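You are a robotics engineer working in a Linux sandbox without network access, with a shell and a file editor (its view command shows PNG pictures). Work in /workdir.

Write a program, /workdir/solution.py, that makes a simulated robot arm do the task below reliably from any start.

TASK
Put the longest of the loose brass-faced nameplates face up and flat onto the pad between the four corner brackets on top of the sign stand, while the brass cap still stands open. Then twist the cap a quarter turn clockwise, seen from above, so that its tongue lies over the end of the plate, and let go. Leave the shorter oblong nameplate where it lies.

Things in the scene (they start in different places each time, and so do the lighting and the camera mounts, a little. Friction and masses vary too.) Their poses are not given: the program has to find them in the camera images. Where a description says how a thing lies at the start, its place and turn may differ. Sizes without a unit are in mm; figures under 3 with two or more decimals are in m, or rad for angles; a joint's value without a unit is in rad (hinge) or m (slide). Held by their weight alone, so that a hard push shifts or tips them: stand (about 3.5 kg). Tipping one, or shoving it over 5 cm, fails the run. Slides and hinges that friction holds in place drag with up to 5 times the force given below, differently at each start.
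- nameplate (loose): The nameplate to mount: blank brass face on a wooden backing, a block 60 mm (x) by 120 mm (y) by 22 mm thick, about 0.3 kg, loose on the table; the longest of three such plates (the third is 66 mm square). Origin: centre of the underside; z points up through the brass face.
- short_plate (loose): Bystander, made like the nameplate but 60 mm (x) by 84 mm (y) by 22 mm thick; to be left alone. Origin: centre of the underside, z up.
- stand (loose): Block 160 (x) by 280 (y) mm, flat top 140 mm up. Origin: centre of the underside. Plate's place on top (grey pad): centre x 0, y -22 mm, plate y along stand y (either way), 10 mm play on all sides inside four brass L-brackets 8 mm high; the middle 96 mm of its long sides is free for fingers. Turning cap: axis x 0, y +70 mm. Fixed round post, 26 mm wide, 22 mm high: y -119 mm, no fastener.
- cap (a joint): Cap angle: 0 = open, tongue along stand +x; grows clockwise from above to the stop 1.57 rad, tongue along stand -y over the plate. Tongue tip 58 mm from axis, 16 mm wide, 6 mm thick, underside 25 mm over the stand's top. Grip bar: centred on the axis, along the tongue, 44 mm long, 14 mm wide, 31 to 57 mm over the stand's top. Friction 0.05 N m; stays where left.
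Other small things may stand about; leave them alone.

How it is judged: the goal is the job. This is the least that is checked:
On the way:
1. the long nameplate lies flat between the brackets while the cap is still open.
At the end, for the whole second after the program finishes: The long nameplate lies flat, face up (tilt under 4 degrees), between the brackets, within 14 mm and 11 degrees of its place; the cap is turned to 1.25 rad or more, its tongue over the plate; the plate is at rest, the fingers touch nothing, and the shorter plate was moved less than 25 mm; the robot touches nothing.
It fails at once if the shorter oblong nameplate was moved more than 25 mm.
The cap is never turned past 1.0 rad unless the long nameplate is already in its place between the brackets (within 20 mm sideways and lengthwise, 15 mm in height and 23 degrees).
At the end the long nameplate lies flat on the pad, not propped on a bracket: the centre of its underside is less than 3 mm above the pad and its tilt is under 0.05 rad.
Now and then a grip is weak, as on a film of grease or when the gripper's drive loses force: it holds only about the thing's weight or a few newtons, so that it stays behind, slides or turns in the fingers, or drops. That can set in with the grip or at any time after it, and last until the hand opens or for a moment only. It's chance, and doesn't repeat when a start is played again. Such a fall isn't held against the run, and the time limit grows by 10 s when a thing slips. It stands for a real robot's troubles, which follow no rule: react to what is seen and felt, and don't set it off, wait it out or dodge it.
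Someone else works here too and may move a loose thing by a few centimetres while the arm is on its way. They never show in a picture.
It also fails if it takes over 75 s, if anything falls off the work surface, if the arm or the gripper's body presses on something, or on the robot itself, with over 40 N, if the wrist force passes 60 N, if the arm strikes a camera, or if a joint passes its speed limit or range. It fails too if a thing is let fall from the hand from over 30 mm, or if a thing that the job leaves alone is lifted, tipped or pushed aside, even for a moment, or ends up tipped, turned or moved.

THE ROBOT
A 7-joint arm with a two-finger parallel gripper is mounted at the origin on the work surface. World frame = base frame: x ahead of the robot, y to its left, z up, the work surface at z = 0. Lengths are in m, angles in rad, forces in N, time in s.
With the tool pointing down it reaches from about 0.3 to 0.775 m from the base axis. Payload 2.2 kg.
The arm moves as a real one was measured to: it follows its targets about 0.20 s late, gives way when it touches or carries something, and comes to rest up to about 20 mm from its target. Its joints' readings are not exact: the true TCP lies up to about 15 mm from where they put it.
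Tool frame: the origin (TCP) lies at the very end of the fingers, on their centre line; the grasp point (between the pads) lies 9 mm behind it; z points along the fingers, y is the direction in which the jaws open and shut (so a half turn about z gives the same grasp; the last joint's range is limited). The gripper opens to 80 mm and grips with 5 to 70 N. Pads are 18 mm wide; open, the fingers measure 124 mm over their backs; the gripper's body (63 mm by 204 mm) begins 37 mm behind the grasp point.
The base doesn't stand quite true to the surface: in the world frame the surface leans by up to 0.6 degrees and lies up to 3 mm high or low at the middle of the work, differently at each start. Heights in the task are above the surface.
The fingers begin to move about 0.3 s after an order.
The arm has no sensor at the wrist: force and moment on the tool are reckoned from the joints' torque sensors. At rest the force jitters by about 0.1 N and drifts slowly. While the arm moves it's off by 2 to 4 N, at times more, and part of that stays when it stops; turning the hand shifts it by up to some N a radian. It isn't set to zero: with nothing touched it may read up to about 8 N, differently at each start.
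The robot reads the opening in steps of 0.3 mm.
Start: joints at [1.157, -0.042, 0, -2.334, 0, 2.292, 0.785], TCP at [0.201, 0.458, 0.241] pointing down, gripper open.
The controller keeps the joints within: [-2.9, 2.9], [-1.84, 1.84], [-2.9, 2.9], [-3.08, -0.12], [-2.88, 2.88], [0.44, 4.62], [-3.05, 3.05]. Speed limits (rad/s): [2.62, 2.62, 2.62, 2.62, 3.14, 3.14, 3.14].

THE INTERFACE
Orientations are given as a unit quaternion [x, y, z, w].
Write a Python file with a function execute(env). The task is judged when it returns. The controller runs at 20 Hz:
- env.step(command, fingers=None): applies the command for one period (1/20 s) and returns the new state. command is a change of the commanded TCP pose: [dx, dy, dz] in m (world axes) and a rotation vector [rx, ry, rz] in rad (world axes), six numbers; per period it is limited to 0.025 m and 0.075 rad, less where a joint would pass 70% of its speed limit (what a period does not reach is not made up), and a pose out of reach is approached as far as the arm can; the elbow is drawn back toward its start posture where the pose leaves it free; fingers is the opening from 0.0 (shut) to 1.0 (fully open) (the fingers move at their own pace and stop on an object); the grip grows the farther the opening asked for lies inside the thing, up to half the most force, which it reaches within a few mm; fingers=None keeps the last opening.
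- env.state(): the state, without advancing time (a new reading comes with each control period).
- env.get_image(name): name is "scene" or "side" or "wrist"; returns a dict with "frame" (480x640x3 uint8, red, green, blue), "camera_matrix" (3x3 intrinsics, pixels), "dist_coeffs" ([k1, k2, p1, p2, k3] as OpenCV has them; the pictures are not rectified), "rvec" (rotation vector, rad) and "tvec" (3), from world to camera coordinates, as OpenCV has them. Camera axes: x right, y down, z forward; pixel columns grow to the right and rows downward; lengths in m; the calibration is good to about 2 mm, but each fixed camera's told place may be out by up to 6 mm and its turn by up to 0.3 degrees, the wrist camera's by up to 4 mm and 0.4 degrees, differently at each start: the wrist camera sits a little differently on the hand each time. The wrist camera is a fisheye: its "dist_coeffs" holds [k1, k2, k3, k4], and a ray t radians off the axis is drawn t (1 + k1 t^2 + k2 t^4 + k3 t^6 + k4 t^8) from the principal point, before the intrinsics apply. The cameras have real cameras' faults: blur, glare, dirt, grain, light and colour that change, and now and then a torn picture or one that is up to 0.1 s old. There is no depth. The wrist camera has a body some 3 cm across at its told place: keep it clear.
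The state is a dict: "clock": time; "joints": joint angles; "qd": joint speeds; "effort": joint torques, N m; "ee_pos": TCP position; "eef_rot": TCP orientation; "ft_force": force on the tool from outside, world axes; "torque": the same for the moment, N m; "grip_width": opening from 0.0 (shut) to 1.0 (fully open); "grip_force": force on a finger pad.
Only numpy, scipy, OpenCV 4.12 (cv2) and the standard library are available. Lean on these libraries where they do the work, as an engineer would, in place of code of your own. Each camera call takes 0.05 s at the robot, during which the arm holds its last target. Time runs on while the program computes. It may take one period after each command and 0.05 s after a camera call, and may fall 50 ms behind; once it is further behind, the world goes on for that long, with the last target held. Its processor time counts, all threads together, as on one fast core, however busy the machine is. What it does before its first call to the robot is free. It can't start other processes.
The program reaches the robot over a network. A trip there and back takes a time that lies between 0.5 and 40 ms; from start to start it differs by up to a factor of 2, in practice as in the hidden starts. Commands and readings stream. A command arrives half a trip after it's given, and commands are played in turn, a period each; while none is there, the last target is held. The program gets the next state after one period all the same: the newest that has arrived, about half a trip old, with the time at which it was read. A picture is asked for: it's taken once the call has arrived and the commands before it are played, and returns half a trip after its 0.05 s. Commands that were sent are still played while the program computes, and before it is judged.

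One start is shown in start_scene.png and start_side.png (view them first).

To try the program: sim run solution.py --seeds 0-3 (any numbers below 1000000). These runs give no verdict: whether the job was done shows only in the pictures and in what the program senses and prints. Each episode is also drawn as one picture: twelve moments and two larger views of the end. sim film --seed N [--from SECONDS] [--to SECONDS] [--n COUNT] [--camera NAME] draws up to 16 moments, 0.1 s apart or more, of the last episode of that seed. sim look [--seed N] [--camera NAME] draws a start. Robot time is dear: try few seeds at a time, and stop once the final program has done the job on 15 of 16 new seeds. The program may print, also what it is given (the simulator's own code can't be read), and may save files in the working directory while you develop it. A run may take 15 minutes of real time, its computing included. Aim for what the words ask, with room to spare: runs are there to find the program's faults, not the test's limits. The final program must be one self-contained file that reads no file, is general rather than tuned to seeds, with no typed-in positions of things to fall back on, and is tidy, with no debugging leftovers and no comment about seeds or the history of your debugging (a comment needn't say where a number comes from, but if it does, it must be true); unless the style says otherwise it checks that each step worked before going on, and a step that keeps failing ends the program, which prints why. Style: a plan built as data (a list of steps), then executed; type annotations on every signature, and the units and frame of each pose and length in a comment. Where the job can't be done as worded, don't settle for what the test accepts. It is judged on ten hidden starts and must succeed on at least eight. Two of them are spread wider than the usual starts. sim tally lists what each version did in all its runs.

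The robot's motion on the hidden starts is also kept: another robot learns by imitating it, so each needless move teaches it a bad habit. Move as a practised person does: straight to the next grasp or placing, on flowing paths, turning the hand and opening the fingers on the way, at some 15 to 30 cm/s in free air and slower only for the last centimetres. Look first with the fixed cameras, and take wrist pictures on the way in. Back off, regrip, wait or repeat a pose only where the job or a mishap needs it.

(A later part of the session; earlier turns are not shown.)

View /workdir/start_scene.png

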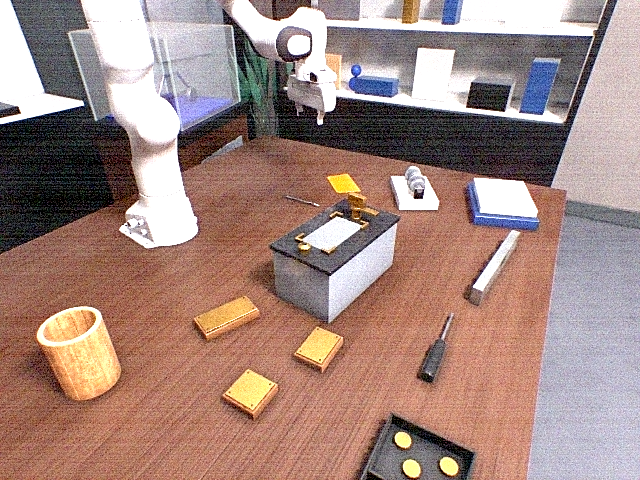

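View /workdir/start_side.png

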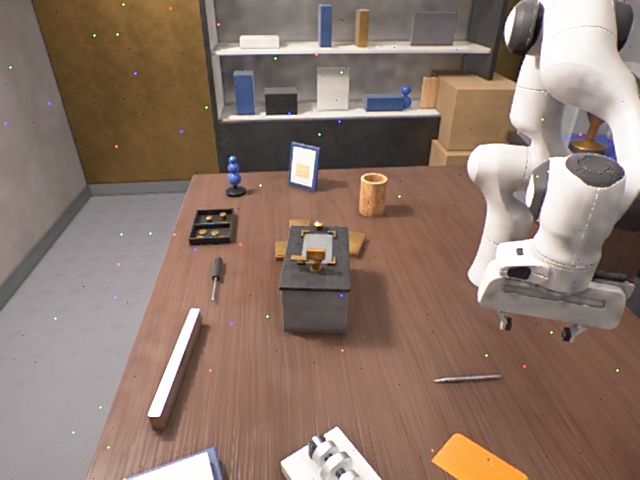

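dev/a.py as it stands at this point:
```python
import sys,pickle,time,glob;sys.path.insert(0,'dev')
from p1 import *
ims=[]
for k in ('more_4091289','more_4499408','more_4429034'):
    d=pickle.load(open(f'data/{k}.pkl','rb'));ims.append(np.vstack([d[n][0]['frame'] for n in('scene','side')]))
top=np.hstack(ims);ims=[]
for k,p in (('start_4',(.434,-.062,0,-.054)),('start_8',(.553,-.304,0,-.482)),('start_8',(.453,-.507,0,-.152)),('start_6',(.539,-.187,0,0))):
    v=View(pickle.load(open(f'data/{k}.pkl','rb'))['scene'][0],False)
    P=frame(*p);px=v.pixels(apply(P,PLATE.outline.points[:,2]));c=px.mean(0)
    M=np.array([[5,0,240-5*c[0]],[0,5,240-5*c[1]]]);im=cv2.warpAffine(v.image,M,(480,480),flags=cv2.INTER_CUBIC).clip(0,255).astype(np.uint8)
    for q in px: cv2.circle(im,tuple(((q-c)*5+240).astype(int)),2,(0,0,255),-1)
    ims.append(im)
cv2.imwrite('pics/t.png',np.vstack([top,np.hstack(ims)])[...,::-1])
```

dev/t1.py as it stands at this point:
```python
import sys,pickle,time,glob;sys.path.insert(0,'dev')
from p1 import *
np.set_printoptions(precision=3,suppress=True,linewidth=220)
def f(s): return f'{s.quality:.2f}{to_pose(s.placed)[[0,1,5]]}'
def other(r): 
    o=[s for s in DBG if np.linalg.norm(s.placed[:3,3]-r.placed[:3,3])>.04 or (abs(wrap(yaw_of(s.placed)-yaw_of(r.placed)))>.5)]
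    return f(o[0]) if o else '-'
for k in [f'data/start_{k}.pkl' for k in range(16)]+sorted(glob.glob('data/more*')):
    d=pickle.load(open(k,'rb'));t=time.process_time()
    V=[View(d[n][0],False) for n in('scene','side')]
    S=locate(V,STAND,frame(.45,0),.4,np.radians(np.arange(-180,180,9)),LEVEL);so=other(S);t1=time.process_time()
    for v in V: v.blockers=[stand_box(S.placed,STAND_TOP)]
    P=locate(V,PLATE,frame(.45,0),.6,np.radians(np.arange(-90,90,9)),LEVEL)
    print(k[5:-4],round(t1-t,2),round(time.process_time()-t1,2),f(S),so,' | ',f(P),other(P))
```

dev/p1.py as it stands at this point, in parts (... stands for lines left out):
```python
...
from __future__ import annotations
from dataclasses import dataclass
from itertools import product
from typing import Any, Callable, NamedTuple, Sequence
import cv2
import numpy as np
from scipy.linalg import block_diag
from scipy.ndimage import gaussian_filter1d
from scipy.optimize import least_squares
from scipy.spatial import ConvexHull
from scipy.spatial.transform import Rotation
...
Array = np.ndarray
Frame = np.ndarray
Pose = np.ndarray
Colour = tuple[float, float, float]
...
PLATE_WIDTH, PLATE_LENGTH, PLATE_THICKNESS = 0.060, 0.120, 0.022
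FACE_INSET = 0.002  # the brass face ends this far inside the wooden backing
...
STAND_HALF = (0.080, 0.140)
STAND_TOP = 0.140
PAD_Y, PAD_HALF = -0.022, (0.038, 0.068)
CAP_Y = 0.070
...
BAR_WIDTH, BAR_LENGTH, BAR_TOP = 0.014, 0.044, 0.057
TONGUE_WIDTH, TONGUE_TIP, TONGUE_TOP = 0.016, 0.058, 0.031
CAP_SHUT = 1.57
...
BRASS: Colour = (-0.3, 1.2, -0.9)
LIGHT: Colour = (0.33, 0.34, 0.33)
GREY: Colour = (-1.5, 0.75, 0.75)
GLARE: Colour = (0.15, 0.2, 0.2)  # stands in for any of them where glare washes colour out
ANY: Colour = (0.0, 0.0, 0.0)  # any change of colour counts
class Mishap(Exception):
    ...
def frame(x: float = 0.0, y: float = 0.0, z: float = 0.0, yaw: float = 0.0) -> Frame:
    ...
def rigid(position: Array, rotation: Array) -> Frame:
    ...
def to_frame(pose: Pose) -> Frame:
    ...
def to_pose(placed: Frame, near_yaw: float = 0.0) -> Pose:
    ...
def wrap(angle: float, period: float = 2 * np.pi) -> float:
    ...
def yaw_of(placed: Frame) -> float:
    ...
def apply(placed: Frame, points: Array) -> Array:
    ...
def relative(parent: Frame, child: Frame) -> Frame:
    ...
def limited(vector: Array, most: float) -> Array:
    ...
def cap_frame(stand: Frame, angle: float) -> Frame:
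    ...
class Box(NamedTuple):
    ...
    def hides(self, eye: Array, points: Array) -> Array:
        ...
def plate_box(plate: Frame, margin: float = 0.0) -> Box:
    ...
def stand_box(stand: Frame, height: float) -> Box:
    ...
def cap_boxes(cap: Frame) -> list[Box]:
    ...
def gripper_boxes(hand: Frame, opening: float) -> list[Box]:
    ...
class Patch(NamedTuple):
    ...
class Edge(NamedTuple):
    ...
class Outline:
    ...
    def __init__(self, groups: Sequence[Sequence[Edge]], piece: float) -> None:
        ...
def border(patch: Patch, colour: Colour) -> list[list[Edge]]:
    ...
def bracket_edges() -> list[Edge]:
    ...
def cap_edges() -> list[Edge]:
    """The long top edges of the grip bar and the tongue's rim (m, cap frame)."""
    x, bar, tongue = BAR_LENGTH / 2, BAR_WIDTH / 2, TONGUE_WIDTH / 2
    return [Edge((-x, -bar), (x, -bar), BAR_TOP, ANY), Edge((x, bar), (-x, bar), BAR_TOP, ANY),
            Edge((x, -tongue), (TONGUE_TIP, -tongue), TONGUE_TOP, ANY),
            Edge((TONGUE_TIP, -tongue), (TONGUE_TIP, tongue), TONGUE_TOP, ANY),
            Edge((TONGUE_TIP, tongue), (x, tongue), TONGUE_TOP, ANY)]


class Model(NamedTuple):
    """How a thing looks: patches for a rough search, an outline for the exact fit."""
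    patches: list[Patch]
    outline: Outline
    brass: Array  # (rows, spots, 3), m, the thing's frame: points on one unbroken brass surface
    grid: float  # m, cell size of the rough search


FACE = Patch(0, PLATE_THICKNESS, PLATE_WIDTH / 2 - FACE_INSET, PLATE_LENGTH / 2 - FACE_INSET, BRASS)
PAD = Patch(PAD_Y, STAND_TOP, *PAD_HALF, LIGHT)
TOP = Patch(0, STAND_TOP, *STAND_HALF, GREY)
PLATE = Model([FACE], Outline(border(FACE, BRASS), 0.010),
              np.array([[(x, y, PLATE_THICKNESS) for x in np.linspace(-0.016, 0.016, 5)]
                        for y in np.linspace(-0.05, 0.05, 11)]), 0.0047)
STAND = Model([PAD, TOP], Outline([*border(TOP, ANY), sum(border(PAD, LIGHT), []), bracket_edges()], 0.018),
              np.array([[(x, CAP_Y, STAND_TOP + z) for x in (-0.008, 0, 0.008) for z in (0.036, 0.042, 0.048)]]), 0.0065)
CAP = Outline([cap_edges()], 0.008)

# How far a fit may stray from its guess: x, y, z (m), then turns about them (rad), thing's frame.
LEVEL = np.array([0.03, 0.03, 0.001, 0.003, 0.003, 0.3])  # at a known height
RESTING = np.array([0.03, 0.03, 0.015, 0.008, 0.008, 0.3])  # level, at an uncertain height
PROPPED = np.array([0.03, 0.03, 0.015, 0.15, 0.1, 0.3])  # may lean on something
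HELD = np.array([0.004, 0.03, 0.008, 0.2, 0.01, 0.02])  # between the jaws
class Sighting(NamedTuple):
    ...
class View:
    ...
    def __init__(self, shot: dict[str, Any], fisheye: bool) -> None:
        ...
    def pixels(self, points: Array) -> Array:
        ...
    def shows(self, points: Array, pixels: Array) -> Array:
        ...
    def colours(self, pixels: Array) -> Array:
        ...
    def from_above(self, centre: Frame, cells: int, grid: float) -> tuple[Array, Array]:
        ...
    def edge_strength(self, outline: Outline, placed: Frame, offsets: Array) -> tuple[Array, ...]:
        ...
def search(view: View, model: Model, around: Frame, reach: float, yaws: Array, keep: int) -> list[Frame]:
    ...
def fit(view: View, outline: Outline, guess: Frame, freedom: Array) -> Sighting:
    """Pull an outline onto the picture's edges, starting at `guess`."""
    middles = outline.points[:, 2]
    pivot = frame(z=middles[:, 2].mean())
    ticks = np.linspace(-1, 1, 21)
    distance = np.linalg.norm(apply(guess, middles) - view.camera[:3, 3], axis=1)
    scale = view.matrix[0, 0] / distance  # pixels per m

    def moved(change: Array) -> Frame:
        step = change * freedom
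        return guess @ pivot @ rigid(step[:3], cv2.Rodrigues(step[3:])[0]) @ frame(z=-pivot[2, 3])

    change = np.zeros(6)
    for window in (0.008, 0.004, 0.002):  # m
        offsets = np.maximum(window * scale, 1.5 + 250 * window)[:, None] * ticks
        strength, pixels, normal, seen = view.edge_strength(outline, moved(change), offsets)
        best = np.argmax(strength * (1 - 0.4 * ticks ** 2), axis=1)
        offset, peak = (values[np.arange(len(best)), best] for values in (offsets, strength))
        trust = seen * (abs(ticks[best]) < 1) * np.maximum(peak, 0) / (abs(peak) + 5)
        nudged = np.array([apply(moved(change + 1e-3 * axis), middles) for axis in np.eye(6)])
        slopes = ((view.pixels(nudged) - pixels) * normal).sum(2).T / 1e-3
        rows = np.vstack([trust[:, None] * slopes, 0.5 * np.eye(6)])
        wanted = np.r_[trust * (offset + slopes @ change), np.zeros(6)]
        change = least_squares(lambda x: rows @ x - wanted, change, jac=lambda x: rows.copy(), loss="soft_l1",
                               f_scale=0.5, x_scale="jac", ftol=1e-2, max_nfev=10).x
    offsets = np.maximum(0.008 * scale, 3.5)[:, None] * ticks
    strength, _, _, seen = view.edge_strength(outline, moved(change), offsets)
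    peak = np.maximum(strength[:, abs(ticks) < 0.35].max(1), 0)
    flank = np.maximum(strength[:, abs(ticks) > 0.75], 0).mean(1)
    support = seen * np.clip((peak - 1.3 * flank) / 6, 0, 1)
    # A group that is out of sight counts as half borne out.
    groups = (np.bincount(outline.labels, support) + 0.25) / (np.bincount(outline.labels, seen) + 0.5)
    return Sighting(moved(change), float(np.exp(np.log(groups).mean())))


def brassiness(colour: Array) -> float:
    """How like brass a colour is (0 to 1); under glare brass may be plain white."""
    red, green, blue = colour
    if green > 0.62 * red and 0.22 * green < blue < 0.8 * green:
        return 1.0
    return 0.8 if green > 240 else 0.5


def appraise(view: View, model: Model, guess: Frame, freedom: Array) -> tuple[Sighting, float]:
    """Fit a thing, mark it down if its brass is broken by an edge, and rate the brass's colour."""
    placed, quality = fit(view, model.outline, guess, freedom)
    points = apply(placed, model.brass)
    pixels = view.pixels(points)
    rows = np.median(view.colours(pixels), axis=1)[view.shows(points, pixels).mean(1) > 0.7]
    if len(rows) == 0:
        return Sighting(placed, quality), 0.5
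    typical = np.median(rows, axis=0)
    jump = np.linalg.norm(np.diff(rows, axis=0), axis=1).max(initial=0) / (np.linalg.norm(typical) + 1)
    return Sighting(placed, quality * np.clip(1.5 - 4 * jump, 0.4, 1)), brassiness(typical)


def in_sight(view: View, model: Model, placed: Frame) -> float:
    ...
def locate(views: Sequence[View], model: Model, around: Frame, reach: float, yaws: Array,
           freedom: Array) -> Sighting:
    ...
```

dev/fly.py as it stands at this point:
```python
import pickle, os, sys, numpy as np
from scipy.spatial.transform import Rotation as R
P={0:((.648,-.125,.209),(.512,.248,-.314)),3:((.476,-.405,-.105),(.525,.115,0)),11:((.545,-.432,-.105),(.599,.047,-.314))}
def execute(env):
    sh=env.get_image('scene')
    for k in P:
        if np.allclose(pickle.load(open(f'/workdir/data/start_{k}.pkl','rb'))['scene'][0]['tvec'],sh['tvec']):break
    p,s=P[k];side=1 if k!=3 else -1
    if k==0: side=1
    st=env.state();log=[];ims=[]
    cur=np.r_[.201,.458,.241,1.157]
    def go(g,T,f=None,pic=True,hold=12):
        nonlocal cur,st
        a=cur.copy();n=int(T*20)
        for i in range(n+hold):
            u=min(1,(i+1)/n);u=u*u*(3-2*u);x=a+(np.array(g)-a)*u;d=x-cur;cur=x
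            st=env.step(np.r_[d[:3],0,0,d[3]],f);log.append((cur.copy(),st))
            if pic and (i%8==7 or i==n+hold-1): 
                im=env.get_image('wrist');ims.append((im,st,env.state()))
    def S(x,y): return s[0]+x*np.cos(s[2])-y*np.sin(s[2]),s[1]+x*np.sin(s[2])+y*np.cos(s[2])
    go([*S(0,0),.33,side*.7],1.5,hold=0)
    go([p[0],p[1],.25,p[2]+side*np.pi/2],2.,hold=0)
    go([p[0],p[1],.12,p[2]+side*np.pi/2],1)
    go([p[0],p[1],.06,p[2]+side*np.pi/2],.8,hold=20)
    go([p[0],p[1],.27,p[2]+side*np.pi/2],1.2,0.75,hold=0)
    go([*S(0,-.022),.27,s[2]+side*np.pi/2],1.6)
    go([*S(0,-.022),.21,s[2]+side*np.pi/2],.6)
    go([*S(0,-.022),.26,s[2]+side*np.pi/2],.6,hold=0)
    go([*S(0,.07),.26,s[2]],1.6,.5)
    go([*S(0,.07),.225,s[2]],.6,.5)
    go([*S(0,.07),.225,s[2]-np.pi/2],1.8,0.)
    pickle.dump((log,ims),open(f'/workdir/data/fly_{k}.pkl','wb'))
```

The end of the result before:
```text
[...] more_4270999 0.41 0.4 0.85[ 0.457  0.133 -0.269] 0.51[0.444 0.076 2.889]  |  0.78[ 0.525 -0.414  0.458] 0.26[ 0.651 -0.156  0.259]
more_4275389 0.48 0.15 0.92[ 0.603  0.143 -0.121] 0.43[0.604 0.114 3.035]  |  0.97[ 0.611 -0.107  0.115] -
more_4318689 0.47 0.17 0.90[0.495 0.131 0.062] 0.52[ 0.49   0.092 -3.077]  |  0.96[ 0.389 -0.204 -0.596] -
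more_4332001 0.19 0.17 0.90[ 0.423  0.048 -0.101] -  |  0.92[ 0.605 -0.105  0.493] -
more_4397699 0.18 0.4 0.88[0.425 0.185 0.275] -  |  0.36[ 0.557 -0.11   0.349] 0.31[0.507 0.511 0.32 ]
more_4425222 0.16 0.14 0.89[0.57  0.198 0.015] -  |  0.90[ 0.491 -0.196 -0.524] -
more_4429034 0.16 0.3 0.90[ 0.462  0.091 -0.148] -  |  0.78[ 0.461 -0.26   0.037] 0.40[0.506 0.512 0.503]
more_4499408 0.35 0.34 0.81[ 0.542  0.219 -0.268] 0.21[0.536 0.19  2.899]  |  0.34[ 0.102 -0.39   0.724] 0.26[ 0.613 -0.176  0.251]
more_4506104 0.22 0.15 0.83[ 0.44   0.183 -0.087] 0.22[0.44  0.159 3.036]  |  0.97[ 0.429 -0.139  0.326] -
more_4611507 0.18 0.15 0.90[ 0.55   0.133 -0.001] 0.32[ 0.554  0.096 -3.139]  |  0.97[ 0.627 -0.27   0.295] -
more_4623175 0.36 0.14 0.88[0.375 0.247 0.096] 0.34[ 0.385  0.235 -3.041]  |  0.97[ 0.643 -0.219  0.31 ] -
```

```bash
cd /workdir; cat > dev/a.py <<'E'
import sys,pickle,time,glob;sys.path.insert(0,'dev')
from p1 import *
np.set_printoptions(precision=3,suppress=True,linewidth=220)
ims=[]
for k,p in (('start_4',(.667,.146,0,-.245)),('start_4',(.656,.109,0,2.895)),('start_12',(.597,.2,0,-.21)),('more_4255075',(.559,.189,0,-.258)),('more_4063891',(.486,.038,0,-.088))):
  col=[]
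  for n in ('scene','side'):
    v=View(pickle.load(open(f'data/{k}.pkl','rb'))[n][0],False)
    s,b=appraise(v,STAND,frame(*p),LEVEL);P=s.placed
    print(k,n,s.quality,b,np.median(v.colours(v.pixels(apply(P,STAND.brass))),axis=1),to_pose(P))
    print([to_pose(g)[[0,1,5]] for g in search(v,STAND,frame(.45,0),.4,np.radians(np.arange(-180,180,9)),5)])
    px=np.vstack([v.pixels(apply(P,STAND.outline.points[:,2])),v.pixels(apply(P,STAND.brass[0]))]);c=px.mean(0)
    M=np.array([[2.6,0,200-2.6*c[0]],[0,2.6,200-2.6*c[1]]]);im=cv2.warpAffine(v.image,M,(400,400),flags=cv2.INTER_CUBIC).clip(0,255).astype(np.uint8)
    for q in px: cv2.circle(im,tuple(((q-c)*2.6+200).astype(int)),1,(0,0,255),-1)
    col.append(im)
  ims.append(np.vstack(col))
cv2.imwrite('pics/t.png',np.hstack(ims)[...,::-1])
E
python3 dev/a.py
```

View /workdir/pics/t.png

```text
start_4 scene 0.84825456 0.5 [[137.432  83.685  25.427]] [ 0.668  0.142  0.005  0.     0.    -0.262]
[array([0.651, 0.113, 2.827]), array([ 0.658,  0.151, -0.157]), array([0.648, 0.087, 2.985]), array([0.644, 0.061, 2.985]), array([0.78 , 0.368, 0.157])]
start_4 side 0.90763617 0.5 [[146.23   88.841  36.508]] [ 0.671  0.149 -0.001  0.008 -0.002 -0.237]
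[array([ 0.667,  0.141, -0.314]), array([0.661, 0.102, 2.827]), array([0.649, 0.086, 2.827]), array([0.649, 0.065, 2.827]), array([ 0.675,  0.166, -0.314])]
start_4 scene 0.54575413 0.5 [[224.108 220.167 224.625]] [0.657 0.107 0.003 0.005 0.    2.899]
[array([0.651, 0.113, 2.827]), array([ 0.658,  0.151, -0.157]), array([0.648, 0.087, 2.985]), array([0.644, 0.061, 2.985]), array([0.78 , 0.368, 0.157])]
start_4 side 0.70664704 1.0 [[175.693 116.534  83.169]] [ 0.659  0.103 -0.001 -0.     0.002  2.901]
[array([ 0.667,  0.141, -0.314]), array([0.661, 0.102, 2.827]), array([0.649, 0.086, 2.827]), array([0.649, 0.065, 2.827]), array([ 0.675,  0.166, -0.314])]
start_12 scene 0.85398424 1.0 [[190.2   125.164  63.471]] [ 0.595  0.197  0.001  0.011 -0.007 -0.214]
[array([0.582, 0.17 , 2.985]), array([ 0.588,  0.208, -0.157]), array([0.578, 0.144, 2.985]), array([0.571, 0.232, 0.628]), array([ 0.624,  0.221, -1.257])]
start_12 side 0.62547314 1.0 [[128.268 103.298  76.905]] [ 0.595  0.215  0.001 -0.003  0.004 -0.242]
[array([0.632, 0.196, 0.314]), array([ 0.029,  0.073, -0.628]), array([0.673, 0.202, 2.985]), array([ 0.653,  0.131, -2.985]), array([ 0.664,  0.294, -2.199])]
more_4255075 scene 0.5454985 0.5 [[140.312  85.802  21.296]] [ 0.559  0.189 -0.    -0.001 -0.009 -0.257]
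[array([0.548, 0.153, 2.827]), array([ 0.56 ,  0.19 , -0.314]), array([0.539, 0.128, 2.827]), array([0.538, 0.098, 2.985]), array([ 0.564,  0.219, -0.157])]
more_4255075 side 0.53262144 1.0 [[164.891 115.691  52.815]] [ 0.566  0.183  0.    -0.002 -0.019 -0.218]
[array([0.025, 0.068, 2.513]), array([ 0.044,  0.094, -0.628]), array([0.547, 0.181, 0.471]), array([0.008, 0.056, 2.513]), array([ 0.57 ,  0.147, -2.356])]
more_4063891 scene 0.43008724 1.0 [[162.503 119.09   71.509]] [ 0.494  0.026 -0.    -0.005  0.001 -0.103]
[array([ 0.494,  0.026, -0.157]), array([ 0.488, -0.013,  2.985]), array([ 0.489, -0.039, -3.142]), array([0.79 , 0.343, 0.157]), array([0.495, 0.058, 0.   ])]
more_4063891 side 0.9231339 1.0 [[115.274  78.055  33.724]] [ 0.486  0.038 -0.     0.     0.001 -0.088]
[array([ 0.488,  0.033, -0.157]), array([ 0.483,  0.   , -3.142]), array([ 0.485,  0.054, -0.157]), array([ 0.483, -0.032, -3.142]), array([0.042, 0.1  , 1.885])]
```

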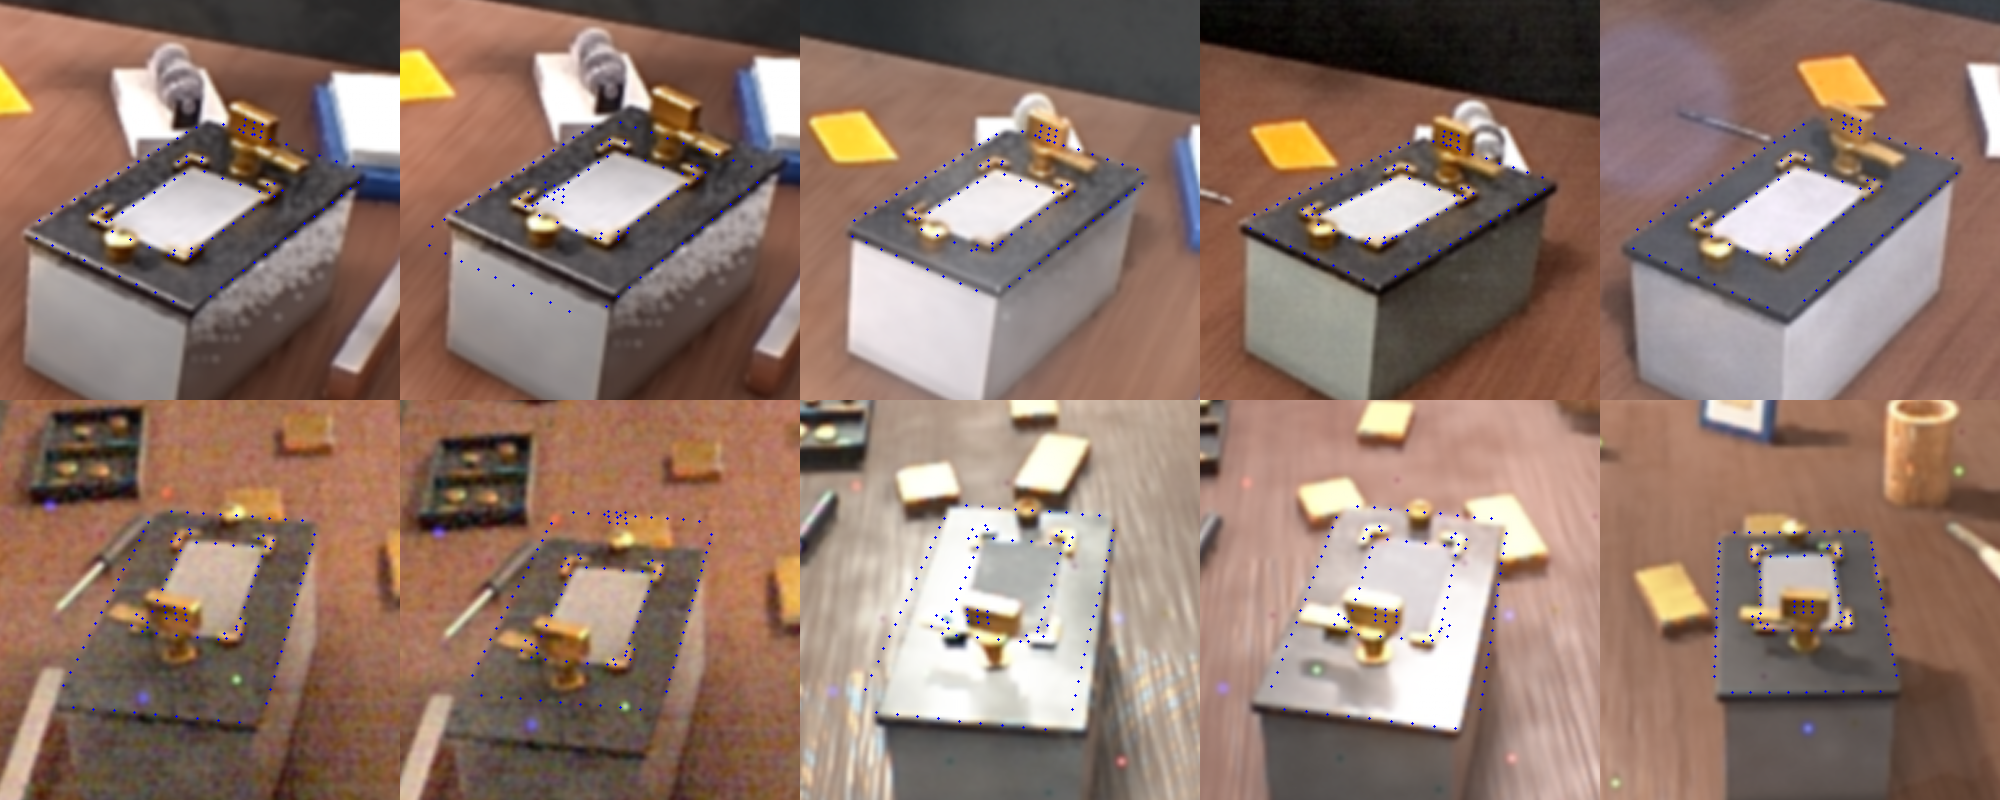

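```bash
cd /workdir; python3 - <<'E'
s=open('dev/p1.py').read()
s=s.replace("green > 0.62 * red and 0.22 * green < blue < 0.8 * green","green - blue > 0.45 * (red - blue) and 0.2 * green < blue < 0.8 * green")
s=s.replace("sum(border(PAD, LIGHT), [])","sum(border(PAD, ANY), [])").replace("(0.008, 0.004, 0.002)","(0.012, 0.005, 0.002)")
s=s[:s.index('def appraise')]+'''def appraise(view: View, model: Model, guess: Frame, freedom: Array) -> Sighting:
    """Fit a thing, and mark it down if its brass has the wrong colour or is broken by an edge."""
    placed, quality = fit(view, model.outline, guess, freedom)
    points = apply(placed, model.brass)
    pixels = view.pixels(points)
    rows = np.median(view.colours(pixels), axis=1)[view.shows(points, pixels).mean(1) > 0.7]
    if len(rows) == 0:
        return Sighting(placed, 0.8 * quality)
    typical = np.median(rows, axis=0)
    jump = np.linalg.norm(np.diff(rows, axis=0), axis=1).max(initial=0) / (np.linalg.norm(typical) + 1)
    return Sighting(placed, quality * brassiness(typical) * np.clip(1.6 - 4 * jump, 0.4, 1))


def in_sight(view: View, model: Model, placed: Frame) -> float:
    """The share of a thing's outline that the camera can see."""
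    points = apply(placed, model.outline.points[:, 2])
    return float(view.shows(points, view.pixels(points)).mean())


def locate(views: Sequence[View], model: Model, around: Frame, reach: float, yaws: Array,
           freedom: Array) -> Sighting:
    """The best match within reach (m) of `around` and yaws (rad), judged by all views together."""
    best = Sighting(around, 0.0)
    DBG.clear()
    for view in views:
        for guess in search(view, model, around, reach, yaws, 5):
            if not REACH[0] < np.hypot(*guess[:2, 3]) < REACH[1]:
                continue
            placed, quality = appraise(view, model, guess, freedom)
            if quality < 0.7 * best.quality:
                continue
            opinions, weights = [], []
            for other in views:
                share = in_sight(other, model, placed)
                if other is view or share > 0.6:
                    opinions.append(quality if other is view else appraise(other, model, placed, freedom).quality)
                    weights.append(share ** 2 / np.linalg.norm(other.camera[:3, 3] - placed[:3, 3]) ** 3 + 1e-6)
            quality = float(np.average(opinions, weights=weights))
            DBG.append(Sighting(placed, quality));DBG.sort(key=lambda s:-s.quality)
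            if quality > best.quality:
                best = Sighting(placed, quality)
            if quality > SURE:
                return best
    return best
DBG=[]
SURE=.8
REACH=(.27,.82)
'''
open('dev/p1.py','w').write(s)
E
OMP_NUM_THREADS=1 python3 dev/t1.py
cat > dev/t2.py <<'E'
import sys,pickle,time,glob;sys.path.insert(0,'dev')
from p1 import *
np.set_printoptions(precision=1,suppress=True,linewidth=220)
P={0:((.651,-.13,0,.277),(.512,.255,0,-.28)),3:((.465,-.399,0,-.07),(.528,.115,0,.05)),11:((.545,-.425,0,-.1),(.597,.052,0,-.28))}
def f(s): 
    p=to_pose(s.placed);return f'{s.quality:.2f}{p[:3]*1e3}{np.degrees(p[3:])}'
for k in P:
    log,ims=pickle.load(open(f'data/fly_{k}.pkl','rb'));est=[frame(*p) for p in P[k]]
    s=ims[17][2];hand=rigid(s['ee_pos'],Rotation.from_quat(s['eef_rot']).as_matrix()@np.diag([1,-1,-1]))
    mount=relative(hand,View(ims[17][0],True).camera);print(k)
    for i,(im,s0,s) in enumerate(ims):
        t=time.process_time()
        v=View(im,True);hand=v.camera@np.linalg.inv(mount);v.blockers=gripper_boxes(hand,s['grip_width']*.08)
        j=0 if 5<i<21 else 1;m=(PLATE,STAND)[j]
        r=locate([v],m,est[j],.05,np.radians(np.arange(-18,19,6)),RESTING)
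        if r.quality>.55: est[j]=r.placed
        t=time.process_time()-t;cap=''
        if j and r.quality>.55:
            A=np.arange(-.15,1.7,.03);sc=[]
            for a in A:
                st,_,_,seen=v.edge_strength(CAP,cap_frame(r.placed,a),np.tile([-.7,0,.7],(len(CAP.points),1)));st=st.max(1)
                sc.append((seen*st/(st+20)).sum()/(seen.sum()+2))
            cap=f'{np.degrees(A[np.argmax(sc)]):.0f} {max(sc):.2f} {np.median(sc):.2f}'
        print(i,j,f'{t:.3f} z={hand[2,3]:.3f} v={np.linalg.norm(s["ee_pos"]-s0["ee_pos"])*10:.2f} vis={in_sight(v,m,est[j]):.2f}',f(r),cap)
E
OMP_NUM_THREADS=1 python3 dev/t2.py
```

```text
start_0 0.36 0.15 0.91[ 0.516  0.252 -0.277] -  |  0.81[ 0.652 -0.136  0.279] -
start_1 0.16 0.34 0.92[0.65  0.181 0.261] -  |  0.79[ 0.446 -0.227 -0.344] 0.66[0.457 0.601 0.404]
start_2 0.39 0.3 0.65[ 0.618  0.128 -0.229] -  |  0.78[ 0.698 -0.108 -0.262] -
start_3 0.4 0.13 0.64[0.525 0.12  0.045] -  |  0.96[ 0.466 -0.399 -0.067] -
start_4 0.15 0.16 0.88[ 0.667  0.143 -0.261] 0.31[0.657 0.107 2.901]  |  0.92[ 0.434 -0.062 -0.059] -
start_5 0.5 0.42 0.67[ 0.484  0.122 -0.117] -  |  0.78[ 0.48  -0.169 -0.389] 0.38[ 0.284 -0.175 -0.302]
start_6 0.46 0.17 0.77[ 0.547  0.045 -0.089] 0.51[ 0.541 -0.017  3.071]  |  0.89[ 0.539 -0.187  0.   ] -
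start_7 0.19 0.18 0.93[ 0.537  0.269 -0.171] -  |  0.97[ 0.397 -0.468 -0.05 ] -
start_8 0.25 0.17 0.88[0.507 0.134 0.152] 0.50[ 0.507  0.134 -2.993]  |  0.97[ 0.553 -0.304 -0.482] -
start_9 0.46 0.16 0.66[0.664 0.185 0.176] 0.48[ 0.661  0.149 -2.964]  |  0.80[ 0.563 -0.046  0.746] -
start_10 0.11 0.3 0.89[ 0.658  0.156 -0.226] -  |  0.79[ 0.557 -0.135  0.126] -
start_11 0.16 0.14 0.92[ 0.593  0.049 -0.283] 0.29[0.581 0.009 2.859]  |  0.96[ 0.542 -0.43  -0.091] -
start_12 0.37 0.16 0.58[0.59  0.166 2.936] 0.56[ 0.596  0.199 -0.229]  |  0.95[ 0.526 -0.199 -0.372] -
start_13 0.48 0.15 0.72[ 0.446  0.194 -0.139] -  |  0.97[ 0.434 -0.099  0.131] -
start_14 0.23 0.16 0.84[0.473 0.217 0.224] -  |  0.94[ 0.586 -0.13  -0.098] -
start_15 0.36 0.13 0.87[ 0.618  0.103 -0.272] -  |  0.88[ 0.579 -0.15  -0.166] -
more_3969443 0.34 0.15 0.72[ 0.433  0.233 -0.238] 0.44[0.421 0.204 2.889]  |  0.93[ 0.511 -0.27   0.222] -
more_4043328 0.37 0.15 0.88[0.54  0.17  0.083] 0.28[ 0.545  0.151 -3.067]  |  0.88[ 0.376 -0.28  -0.21 ] -
more_4055997 0.14 0.15 0.93[ 0.574  0.036 -0.018] -  |  0.95[ 0.545 -0.33   0.17 ] -
more_4063891 0.41 0.15 0.62[ 0.486  0.038 -0.088] 0.42[ 0.49  -0.042  3.096]  |  0.97[ 0.613 -0.193  0.231] -
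more_4091289 0.18 0.44 0.92[ 0.664  0.017 -0.102] -  |  0.72[ 0.481 -0.259 -0.047] 0.18[0.284 0.497 0.54 ]
more_4161260 0.44 0.16 0.64[ 0.464  0.111 -0.071] 0.41[0.452 0.024 3.079]  |  0.96[ 0.409 -0.361  0.121] -
more_4178595 0.4 0.14 0.63[ 0.541  0.078 -0.147] 0.21[0.536 0.036 2.997]  |  0.95[ 0.602 -0.241  0.196] -
more_4179175 0.16 0.36 0.90[ 0.633  0.105 -0.07 ] -  |  0.78[ 0.526 -0.361  0.321] -
more_4218511 0.19 0.16 0.87[ 0.507  0.249 -0.261] 0.30[0.498 0.215 2.884]  |  0.97[ 0.546 -0.323  0.121] -
more_4236271 0.4 0.16 0.67[0.459 0.126 0.133] 0.27[ 0.476  0.083 -3.032]  |  0.88[ 0.562 -0.3   -0.257] -
more_4236645 0.37 0.15 0.64[0.524 0.11  0.116] 0.32[0.527 0.072 0.139]  |  0.97[ 0.473 -0.33  -0.358] -
more_4240364 0.36 0.32 0.69[0.595 0.142 0.093] -  |  0.74[ 0.575 -0.095  0.351] -
more_4255075 0.17 0.27 0.86[ 0.56   0.182 -0.277] 0.17[0.55  0.153 2.88 ]  |  0.72[ 0.424 -0.095  0.19 ] -
more_4270999 0.29 0.11 0.77[ 0.457  0.132 -0.267] 0.49[ 0.476  0.102 -0.288]  |  0.82[ 0.653 -0.164  0.259] -
more_4275389 0.3 0.17 0.69[ 0.603  0.143 -0.12 ] 0.33[0.604 0.114 3.037]  |  0.97[ 0.611 -0.107  0.114] -
more_4318689 0.21 0.16 0.89[0.502 0.12  0.034] 0.38[ 0.505  0.089 -3.098]  |  0.97[ 0.389 -0.204 -0.596] -
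more_4332001 0.55 0.37 0.67[ 0.428  0.081 -0.102] -  |  0.78[ 0.605 -0.105  0.492] -
more_4397699 0.39 0.35 0.63[0.425 0.185 0.275] -  |  0.42[ 0.557 -0.11   0.347] 0.31[0.507 0.512 0.336]
more_4425222 0.15 0.13 0.89[0.57  0.199 0.016] -  |  0.91[ 0.491 -0.195 -0.524] -
more_4429034 0.43 0.35 0.70[ 0.462  0.09  -0.149] -  |  0.78[ 0.461 -0.26   0.045] -
more_4499408 0.38 0.26 0.64[ 0.541  0.216 -0.263] 0.40[0.526 0.149 2.902]  |  0.32[ 0.613 -0.176  0.248] 0.18[ 0.102 -0.389  0.714]
more_4506104 0.13 0.14 0.83[ 0.443  0.184 -0.1  ] 0.24[0.44  0.159 3.037]  |  0.97[ 0.429 -0.139  0.33 ] -
more_4611507 0.18 0.11 0.90[ 0.55   0.134 -0.002] 0.34[ 0.54   0.133 -3.125]  |  0.97[ 0.627 -0.27   0.294] -
more_4623175 0.35 0.15 0.60[0.375 0.246 0.094] -  |  0.97[ 0.643 -0.219  0.311] -
0
0 1 0.100 z=0.237 v=0.18 vis=0.59 0.62[505.1 254.9  16.1][ -0.   -0.7 -16.2] 14 0.51 0.38
1 1 0.029 z=0.261 v=0.35 vis=0.87 0.92[527.9 248.2  12.2][  1.   -1.8 -16. ] 17 0.56 0.34
2 1 0.028 z=0.302 v=0.31 vis=0.95 0.96[531.4 245.7  11.3][  1.5  -1.7 -17.4] 5 0.63 0.34
3 1 0.093 z=0.320 v=0.11 vis=1.00 0.76[531.4 243.5   9.1][  0.8  -1.5 -17.4] 7 0.67 0.34
4 1 0.090 z=0.320 v=0.11 vis=1.00 0.76[532.3 242.    8.4][  0.4  -1.9 -17.3] 7 0.67 0.32
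5 1 0.092 z=0.309 v=0.26 vis=1.00 0.79[532.2 240.5   6.5][  0.2  -1.8 -17.6] 5 0.65 0.32
6 0 0.031 z=0.285 v=0.27 vis=0.72 0.93[ 663.5 -143.2   11.3][ 0.1 -0.  14.9] 
7 0 0.018 z=0.264 v=0.22 vis=1.00 0.91[ 663.  -142.6   14.1][ 0.1 -0.1 15.4] 
8 0 0.019 z=0.247 v=0.10 vis=1.00 0.97[ 660.9 -139.5   20.5][-0.2 -0.1 15.8] 
9 0 0.018 z=0.231 v=0.10 vis=1.00 0.97[ 660.3 -139.9   19.7][-0.5 -0.1 15.5] 
10 0 0.018 z=0.161 v=0.17 vis=1.00 0.97[ 659.7 -138.1   18.1][-0.8 -0.1 15.5] 
11 0 0.021 z=0.115 v=0.01 vis=1.00 0.97[ 659.2 -137.2   15.6][-1.4 -0.3 15.5] 
12 0 0.019 z=0.114 v=0.00 vis=1.00 0.97[ 659.2 -137.6   14.9][-1.8 -0.4 15.5] 
13 0 0.019 z=0.108 v=0.07 vis=1.00 0.97[ 659.  -137.2   15.3][-1.7 -0.3 15.1] 
14 0 0.021 z=0.066 v=0.08 vis=0.67 0.82[ 658.3 -135.5   13.3][-1.7 -0.4 15.4] 
15 0 0.022 z=0.055 v=0.00 vis=0.64 0.82[ 661.1 -135.7    6.8][-1.6 -0.4 15.1] 
16 0 0.021 z=0.055 v=0.00 vis=0.64 0.82[ 661.3 -135.6    6.5][-1.5 -0.4 15.4] 
17 0 0.021 z=0.054 v=0.00 vis=0.64 0.82[ 661.4 -135.6    6.3][-1.5 -0.4 15.4] 
18 0 0.020 z=0.065 v=0.12 vis=0.72 0.82[ 661.5 -136.2    6.4][-1.4 -0.4 15.3] 
19 0 0.020 z=0.154 v=0.26 vis=1.00 0.97[ 660.2 -138.7   15.6][-1.3 -0.4 15.5] 
20 0 0.019 z=0.244 v=0.12 vis=1.00 0.97[ 661.3 -141.2   17.7][-1.4 -0.4 15.5] 
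21 1 0.093 z=0.259 v=0.13 vis=0.38 0.60[529.7 245.8  -3.5][ -0.   -0.9 -17.7] -9 0.00 0.00
22 1 0.090 z=0.260 v=0.32 vis=0.79 0.64[532.5 245.3   2.6][  0.1  -1.8 -17.5] 96 0.44 0.00
23 1 0.028 z=0.261 v=0.34 vis=1.00 0.94[535.4 239.5   8. ][ -1.   -2.7 -17.1] 7 0.69 0.38
24 1 0.031 z=0.262 v=0.14 vis=0.94 0.90[532.5 241.7   8.5][  0.1  -1.4 -17.1] 7 0.64 0.34
25 1 0.028 z=0.262 v=0.01 vis=0.83 0.87[532.2 241.5   8.6][  0.1  -1.3 -17.2] 7 0.67 0.32
26 1 0.030 z=0.262 v=0.00 vis=0.85 0.95[532.  241.4   8.6][  0.1  -1.3 -17.3] 7 0.66 0.33
27 1 0.028 z=0.249 v=0.11 vis=0.80 0.86[531.5 241.3   8.7][ -0.1  -1.2 -17.3] 7 0.65 0.33
28 1 0.027 z=0.206 v=0.02 vis=0.68 0.88[530.9 241.7   9.4][ -0.   -1.1 -17.2] 7 0.60 0.24
29 1 0.027 z=0.205 v=0.00 vis=0.67 0.87[530.9 242.2   9.2][  0.1  -1.1 -17.2] 7 0.59 0.23
30 1 0.031 z=0.212 v=0.08 vis=0.69 0.88[531.3 242.7   9.6][  0.3  -1.3 -17.2] 7 0.58 0.25
31 1 0.031 z=0.239 v=0.07 vis=0.80 0.86[530.9 242.8   9.4][  0.4  -1.  -17.2] 5 0.63 0.31
32 1 0.030 z=0.251 v=0.03 vis=0.77 0.88[531.3 241.8   9. ][  0.1  -1.2 -17.2] 7 0.65 0.31
33 1 0.121 z=0.255 v=0.08 vis=0.80 0.70[529.7 242.1   7.1][ -0.1  -1.4 -19.3] 5 0.68 0.27
34 1 0.033 z=0.254 v=0.07 vis=0.80 0.93[531.5 243.5   9.1][  0.4  -3.  -17. ] 5 0.58 0.25
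35 1 0.110 z=0.253 v=0.03 vis=0.90 0.75[529.8 244.2   8.7][  0.2  -2.8 -16.9] 7 0.62 0.27
36 1 0.093 z=0.253 v=0.00 vis=0.93 0.75[529.7 244.1   8.2][  0.   -2.9 -16.8] 7 0.60 0.27
37 1 0.103 z=0.253 v=0.00 vis=0.93 0.75[529.8 244.    8.3][ -0.   -2.9 -16.8] 7 0.60 0.27
38 1 0.030 z=0.246 v=0.06 vis=0.93 0.93[529.7 244.4   8.4][  0.1  -3.  -16.8] 7 0.61 0.28
39 1 0.032 z=0.221 v=0.01 vis=0.89 0.97[529.7 245.1   9.6][  0.6  -3.  -17.3] 5 0.59 0.28
40 1 0.029 z=0.220 v=0.00 vis=0.89 0.97[529.5 245.1   9.5][  0.7  -2.9 -17.3] 5 0.58 0.27
41 1 0.029 z=0.220 v=0.00 vis=0.89 0.97[529.6 245.6   9.6][  0.7  -2.9 -17.4] 5 0.57 0.26
42 1 0.033 z=0.220 v=0.00 vis=0.91 0.95[529.2 246.5   8.9][  0.4  -3.1 -17. ] 7 0.58 0.23
43 1 0.092 z=0.221 v=0.00 vis=0.91 0.74[530.9 248.8   9.8][  0.7  -3.5 -17.6] 7 0.55 0.23
44 1 0.094 z=0.222 v=0.01 vis=0.91 0.77[531.3 249.4   9.5][  0.5  -3.2 -17.3] 5 0.57 0.23
45 1 0.084 z=0.220 v=0.01 vis=0.89 0.70[530.6 248.5   9.1][  0.   -2.4 -17.2] 7 0.61 0.25
46 1 0.098 z=0.221 v=0.00 vis=0.89 0.70[530.5 248.5   8.9][ -0.   -2.4 -17.1] 5 0.59 0.24
3
0 1 0.107 z=0.236 v=0.23 vis=0.34 0.60[515.2 132.7  14.5][-0.3  0.1 -0.5] 2 0.49 0.43
1 1 0.029 z=0.263 v=0.44 vis=1.00 0.87[535.7 121.    6.2][-0.  -0.7  1.3] 14 0.55 0.41
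2 1 0.032 z=0.300 v=0.38 vis=1.00 0.91[541.3 114.1   3.8][ 0.4 -2.   1.7] 9 0.58 0.27
3 1 0.030 z=0.319 v=0.14 vis=1.00 0.93[543.  115.2   4.1][ 0.6 -2.9  2.1] 9 0.64 0.34
4 1 0.031 z=0.320 v=0.14 vis=0.96 0.98[542.5 114.2   3. ][ 0.1 -2.9  2.2] 7 0.67 0.35
5 1 0.100 z=0.303 v=0.35 vis=0.78 0.76[542.  113.6   2.1][ 0.1 -2.9  2.1] 9 0.61 0.29
6 0 0.024 z=0.286 v=0.36 vis=1.00 0.97[ 471.7 -419.7   -1.4][-0.6 -0.1 -5.4] 
7 0 0.020 z=0.265 v=0.29 vis=1.00 0.97[ 459.8 -395.8   -0.2][-0.8 -0.2 -5. ] 
8 0 0.023 z=0.247 v=0.13 vis=1.00 0.97[ 459.  -394.1   -2.2][-0.6 -0.4 -4.7] 
9 0 0.021 z=0.231 v=0.10 vis=1.00 0.97[ 458.4 -392.9   -4.3][-0.4 -0.6 -4.7] 
10 0 0.021 z=0.162 v=0.18 vis=1.00 0.97[ 458.2 -391.2   -3.2][ 0.3 -1.  -4.9] 
11 0 0.022 z=0.117 v=0.01 vis=1.00 0.97[ 458.1 -390.2   -2.5][ 0.4 -1.3 -4.9] 
12 0 0.021 z=0.113 v=0.00 vis=1.00 0.97[ 458.1 -390.1   -2.8][ 0.6 -1.6 -5. ] 
13 0 0.018 z=0.108 v=0.06 vis=1.00 0.97[ 458.  -390.    -2.4][ 0.6 -1.8 -5. ] 
14 0 0.022 z=0.066 v=0.08 vis=0.81 0.82[ 457.9 -389.3   -1.1][ 0.4 -1.8 -5. ] 
15 0 0.020 z=0.055 v=0.00 vis=0.75 0.82[ 457.9 -389.1   -0.7][ 0.2 -1.8 -5. ] 
16 0 0.021 z=0.054 v=0.00 vis=0.75 0.82[ 457.9 -389.2   -0.8][-0.  -1.8 -4.9] 
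17 0 0.020 z=0.054 v=0.00 vis=0.72 0.82[ 457.9 -389.2   -0.8][-0.2 -1.8 -5. ] 
18 0 0.022 z=0.064 v=0.11 vis=0.75 0.82[ 457.8 -389.4   -1.5][-0.3 -1.8 -4.8] 
19 0 0.020 z=0.154 v=0.26 vis=1.00 0.97[ 458.4 -391.1   -3.2][-0.2 -2.  -5. ] 
20 0 0.021 z=0.244 v=0.13 vis=1.00 0.97[ 459.  -393.1   -4.8][-0.1 -2.  -5. ] 
21 1 0.049 z=0.258 v=0.18 vis=0.00 0.40[485.9  82.3  -0.7][  0.1  -2.9 -15.9] 
22 1 0.048 z=0.260 v=0.43 vis=0.00 0.40[485.9  82.3  -0.7][  0.1  -2.9 -15.9] 
23 1 0.090 z=0.262 v=0.40 vis=0.29 0.68[540.6 115.1  -0.2][ 0.1 -2.8  2.3] -9 0.00 0.00
24 1 0.103 z=0.263 v=0.17 vis=0.70 0.70[541.3 116.1   1.8][ 0.1 -2.9  2.3] 95 0.23 0.00
25 1 0.095 z=0.264 v=0.01 vis=0.80 0.70[541.9 115.4   3. ][ 0.2 -3.1  2.3] 60 0.19 0.00
26 1 0.111 z=0.264 v=0.00 vis=0.80 0.70[542.1 115.4   3.1][ 0.2 -3.2  2.3] 60 0.21 0.00
27 1 0.102 z=0.252 v=0.11 vis=0.77 0.70[541.7 116.2   3.4][ 0.4 -3.2  2.3] 60 0.24 0.00
28 1 0.127 z=0.206 v=0.02 vis=0.65 0.70[539.3 114.9   2.7][-0.2 -2.7  2.5] 96 0.29 0.00
29 1 0.108 z=0.205 v=0.00 vis=0.64 0.70[539.3 114.8   2.8][-0.3 -2.7  2.5] 96 0.30 0.00
30 1 0.108 z=0.211 v=0.08 vis=0.66 0.70[539.5 114.3   2.7][-0.5 -2.7  2.5] 96 0.26 0.00
31 1 0.090 z=0.239 v=0.06 vis=0.74 0.70[540.1 115.    3. ][-0.2 -2.7  2.3] 52 0.30 0.09
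32 1 0.077 z=0.249 v=0.04 vis=0.80 0.70[540.5 115.    3.1][-0.2 -2.8  2.3] 41 0.30 0.00
33 1 0.076 z=0.252 v=0.07 vis=0.93 0.77[540.4 114.    3.2][-0.5 -2.7  2.5] 9 0.66 0.18
34 1 0.021 z=0.253 v=0.08 vis=0.97 0.97[546.  118.6   5.8][ 1.6 -4.7  2.8] 9 0.45 0.19
35 1 0.020 z=0.253 v=0.03 vis=0.94 0.86[542.5 116.2   5.6][ 0.8 -3.2  2.1] 7 0.54 0.23
36 1 0.021 z=0.253 v=0.00 vis=0.90 0.87[542.6 116.    5.1][ 0.6 -3.2  2.1] 7 0.58 0.22
37 1 0.029 z=0.253 v=0.00 vis=0.89 0.88[542.4 115.9   5.1][ 0.5 -3.2  2.1] 7 0.59 0.22
38 1 0.033 z=0.246 v=0.05 vis=0.89 0.88[542.3 115.5   4.9][ 0.3 -3.2  2.1] 9 0.62 0.21
39 1 0.029 z=0.221 v=0.01 vis=0.87 0.96[541.3 115.4   4.3][ 0.  -3.   2.1] 9 0.58 0.20
40 1 0.031 z=0.221 v=0.00 vis=0.86 0.96[541.2 115.4   4.3][-0.  -2.9  2.1] 9 0.57 0.18
41 1 0.027 z=0.220 v=0.01 vis=0.88 0.96[541.2 115.1   4. ][-0.3 -3.   2. ] 10 0.57 0.18
42 1 0.032 z=0.220 v=0.00 vis=0.93 0.91[541.4 115.7   4.6][ 0.6 -3.3  1.8] 7 0.55 0.19
43 1 0.029 z=0.220 v=0.00 vis=0.93 0.95[540.3 115.5   3.8][ 0.3 -3.2  2. ] 7 0.56 0.19
44 1 0.031 z=0.220 v=0.00 vis=0.93 0.97[540.  115.6   3.4][ 0.  -3.1  2. ] 7 0.58 0.20
45 1 0.029 z=0.220 v=0.00 vis=0.93 0.97[539.8 115.9   3.4][-0.  -2.9  2.3] 7 0.66 0.22
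46 1 0.031 z=0.220 v=0.00 vis=0.93 0.96[539.9 116.1   3.5][ 0.  -2.9  2.4] 7 0.66 0.23
11
0 1 0.095 z=0.236 v=0.25 vis=0.19 0.66[558.2 102.4  17.1][ -0.2  -0.2 -33.5] 12 0.44 0.30
1 1 0.028 z=0.263 v=0.48 vis=0.59 0.84[595.2  60.3  14.8][ -0.4  -0.7 -17.7] 12 0.65 0.44
2 1 0.029 z=0.299 v=0.49 vis=0.85 0.92[610.1  47.2   4.8][  0.9  -2.2 -15.8] 64 0.47 0.39
3 1 0.028 z=0.317 v=0.17 vis=0.98 0.98[610.   42.1   0. ][ -0.5  -1.5 -17.1] 9 0.66 0.31
4 1 0.027 z=0.315 v=0.11 vis=1.00 0.97[609.5  41.4  -0.8][ -0.8  -1.4 -16.7] 10 0.72 0.34
5 1 0.028 z=0.302 v=0.28 vis=1.00 0.94[610.1  39.8  -2.9][ -1.1  -1.5 -17.1] 10 0.72 0.40
6 0 0.065 z=0.282 v=0.33 vis=0.58 0.79[ 554.  -439.    15.1][-0.  -0.  -5.7] 
7 0 0.019 z=0.260 v=0.29 vis=1.00 0.97[ 553.1 -447.     6. ][-0.1 -0.  -6.5] 
8 0 0.017 z=0.242 v=0.11 vis=1.00 0.97[ 553.  -448.3    2.6][-0.2 -0.  -5.9] 
9 0 0.018 z=0.226 v=0.09 vis=1.00 0.97[ 552.9 -448.4    0.8][-0.4  0.  -5.9] 
10 0 0.019 z=0.157 v=0.18 vis=1.00 0.97[ 553.2 -446.6   -2.7][-0.1 -0.1 -6.4] 
11 0 0.067 z=0.111 v=0.01 vis=0.83 0.74[ 547.4 -441.2   14.4][-0.2 -0.  -5.9] 
12 0 0.051 z=0.109 v=0.00 vis=0.78 0.76[ 547.3 -441.1   14.3][-0.3 -0.  -5.9] 
13 0 0.064 z=0.103 v=0.07 vis=0.78 0.68[ 547.  -440.7   14.3][-0.4  0.  -6. ] 
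14 0 0.067 z=0.062 v=0.07 vis=0.44 0.67[ 546.6 -441.2    4.7][ -0.3   0.2 -11.3] 
15 0 0.067 z=0.050 v=0.00 vis=0.22 0.60[ 539.3 -473.6    5.6][ -0.3   0.2 -10.4] 
16 0 0.070 z=0.050 v=0.00 vis=0.22 0.62[ 540.1 -473.4    6. ][-0.3  0.2 -9.3] 
17 0 0.069 z=0.050 v=0.00 vis=0.22 0.63[ 540.4 -473.1    6.4][-0.3  0.2 -8.7] 
18 0 0.072 z=0.055 v=0.12 vis=0.22 0.60[ 541.  -476.6    6.8][-0.3  0.1 -8.3] 
19 0 0.019 z=0.150 v=0.24 vis=1.00 0.97[ 550.2 -442.2    8.7][ 2.6 -0.5 -4.2] 
20 0 0.018 z=0.240 v=0.12 vis=1.00 0.97[ 552.9 -446.4    4.1][ 2.1 -0.3 -5.6] 
21 1 0.099 z=0.254 v=0.18 vis=0.05 0.49[606.5  27.4  -4.8][ -1.1  -1.6 -17.1] 
22 1 0.093 z=0.256 v=0.39 vis=0.55 0.70[611.6  40.4  -7.2][ -1.   -1.9 -16.8] -9 0.00 0.00
23 1 0.027 z=0.257 v=0.37 vis=1.00 0.97[612.3  42.1  -1.8][ -1.4  -1.7 -16.8] 9 0.64 0.35
24 1 0.027 z=0.258 v=0.16 vis=0.88 0.97[610.9  43.4   0.7][ -0.7  -1.2 -16.8] 9 0.57 0.26
25 1 0.026 z=0.258 v=0.01 vis=0.81 0.88[610.3  43.8   1.2][ -0.4  -1.  -16.9] 10 0.61 0.30
26 1 0.026 z=0.258 v=0.00 vis=0.81 0.88[610.5  44.    1.1][ -0.4  -1.1 -16.9] 10 0.63 0.30
27 1 0.026 z=0.247 v=0.12 vis=0.76 0.88[610.1  43.9   1.2][ -0.5  -1.1 -16.9] 10 0.61 0.29
28 1 0.027 z=0.203 v=0.02 vis=0.61 0.87[608.5  44.    1.1][ -0.8  -0.7 -16.7] 10 0.52 0.23
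29 1 0.026 z=0.200 v=0.00 vis=0.60 0.87[608.3  44.6   1.1][ -0.5  -0.7 -16.8] 10 0.53 0.23
30 1 0.026 z=0.207 v=0.08 vis=0.62 0.87[608.7  45.4   1.2][ -0.2  -0.8 -16.9] 10 0.54 0.23
31 1 0.026 z=0.234 v=0.07 vis=0.73 0.88[609.1  43.3   2.5][ -0.9  -0.8 -17. ] 10 0.58 0.28
32 1 0.026 z=0.245 v=0.04 vis=0.74 0.88[609.4  44.4   1.4][ -0.4  -0.9 -17. ] 10 0.61 0.27
33 1 0.029 z=0.250 v=0.07 vis=0.81 0.87[606.3  45.4   0.3][ -0.1  -0.9 -18.7] 9 0.58 0.23
34 1 0.029 z=0.249 v=0.07 vis=0.85 0.89[605.5  44.4   1.2][ -1.1  -1.4 -16.8] 12 0.70 0.29
35 1 0.028 z=0.249 v=0.03 vis=0.95 0.91[605.9  46.6   1.2][ -1.   -2.2 -16.5] 12 0.68 0.30
36 1 0.028 z=0.248 v=0.00 vis=0.96 0.90[606.1  46.5   1.5][ -1.2  -2.3 -16.4] 12 0.69 0.28
37 1 0.027 z=0.249 v=0.00 vis=0.96 0.91[606.2  46.4   1.5][ -1.3  -2.4 -16.4] 12 0.69 0.28
38 1 0.029 z=0.241 v=0.06 vis=0.96 0.90[606.6  47.7   1.7][ -0.7  -2.5 -16.7] 10 0.67 0.25
39 1 0.027 z=0.216 v=0.01 vis=0.95 0.94[606.2  48.2   2.3][ -0.6  -2.5 -16.8] 10 0.57 0.20
40 1 0.031 z=0.216 v=0.00 vis=0.95 0.94[606.3  48.2   2.2][ -0.6  -2.5 -16.8] 10 0.58 0.21
41 1 0.032 z=0.216 v=0.00 vis=0.94 0.91[606.   48.4   2. ][ -0.6  -2.5 -16.9] 10 0.59 0.20
42 1 0.034 z=0.216 v=0.00 vis=0.95 0.95[605.5  49.9   1.3][ -0.6  -2.5 -17.1] 10 0.49 0.19
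43 1 0.032 z=0.216 v=0.00 vis=0.94 0.91[606.1  51.4   0.5][ -1.   -2.3 -17.3] 10 0.62 0.26
44 1 0.032 z=0.217 v=0.00 vis=0.94 0.96[606.5  53.5   0. ][ -0.6  -1.6 -17.2] 10 0.69 0.30
45 1 0.031 z=0.217 v=0.00 vis=0.95 0.93[606.9  54.4   0.2][ -0.4  -1.3 -16.9] 10 0.71 0.28
46 1 0.031 z=0.217 v=0.00 vis=0.94 0.94[606.8  54.6   0.2][ -0.3  -1.2 -16.9] 10 0.70 0.28
```

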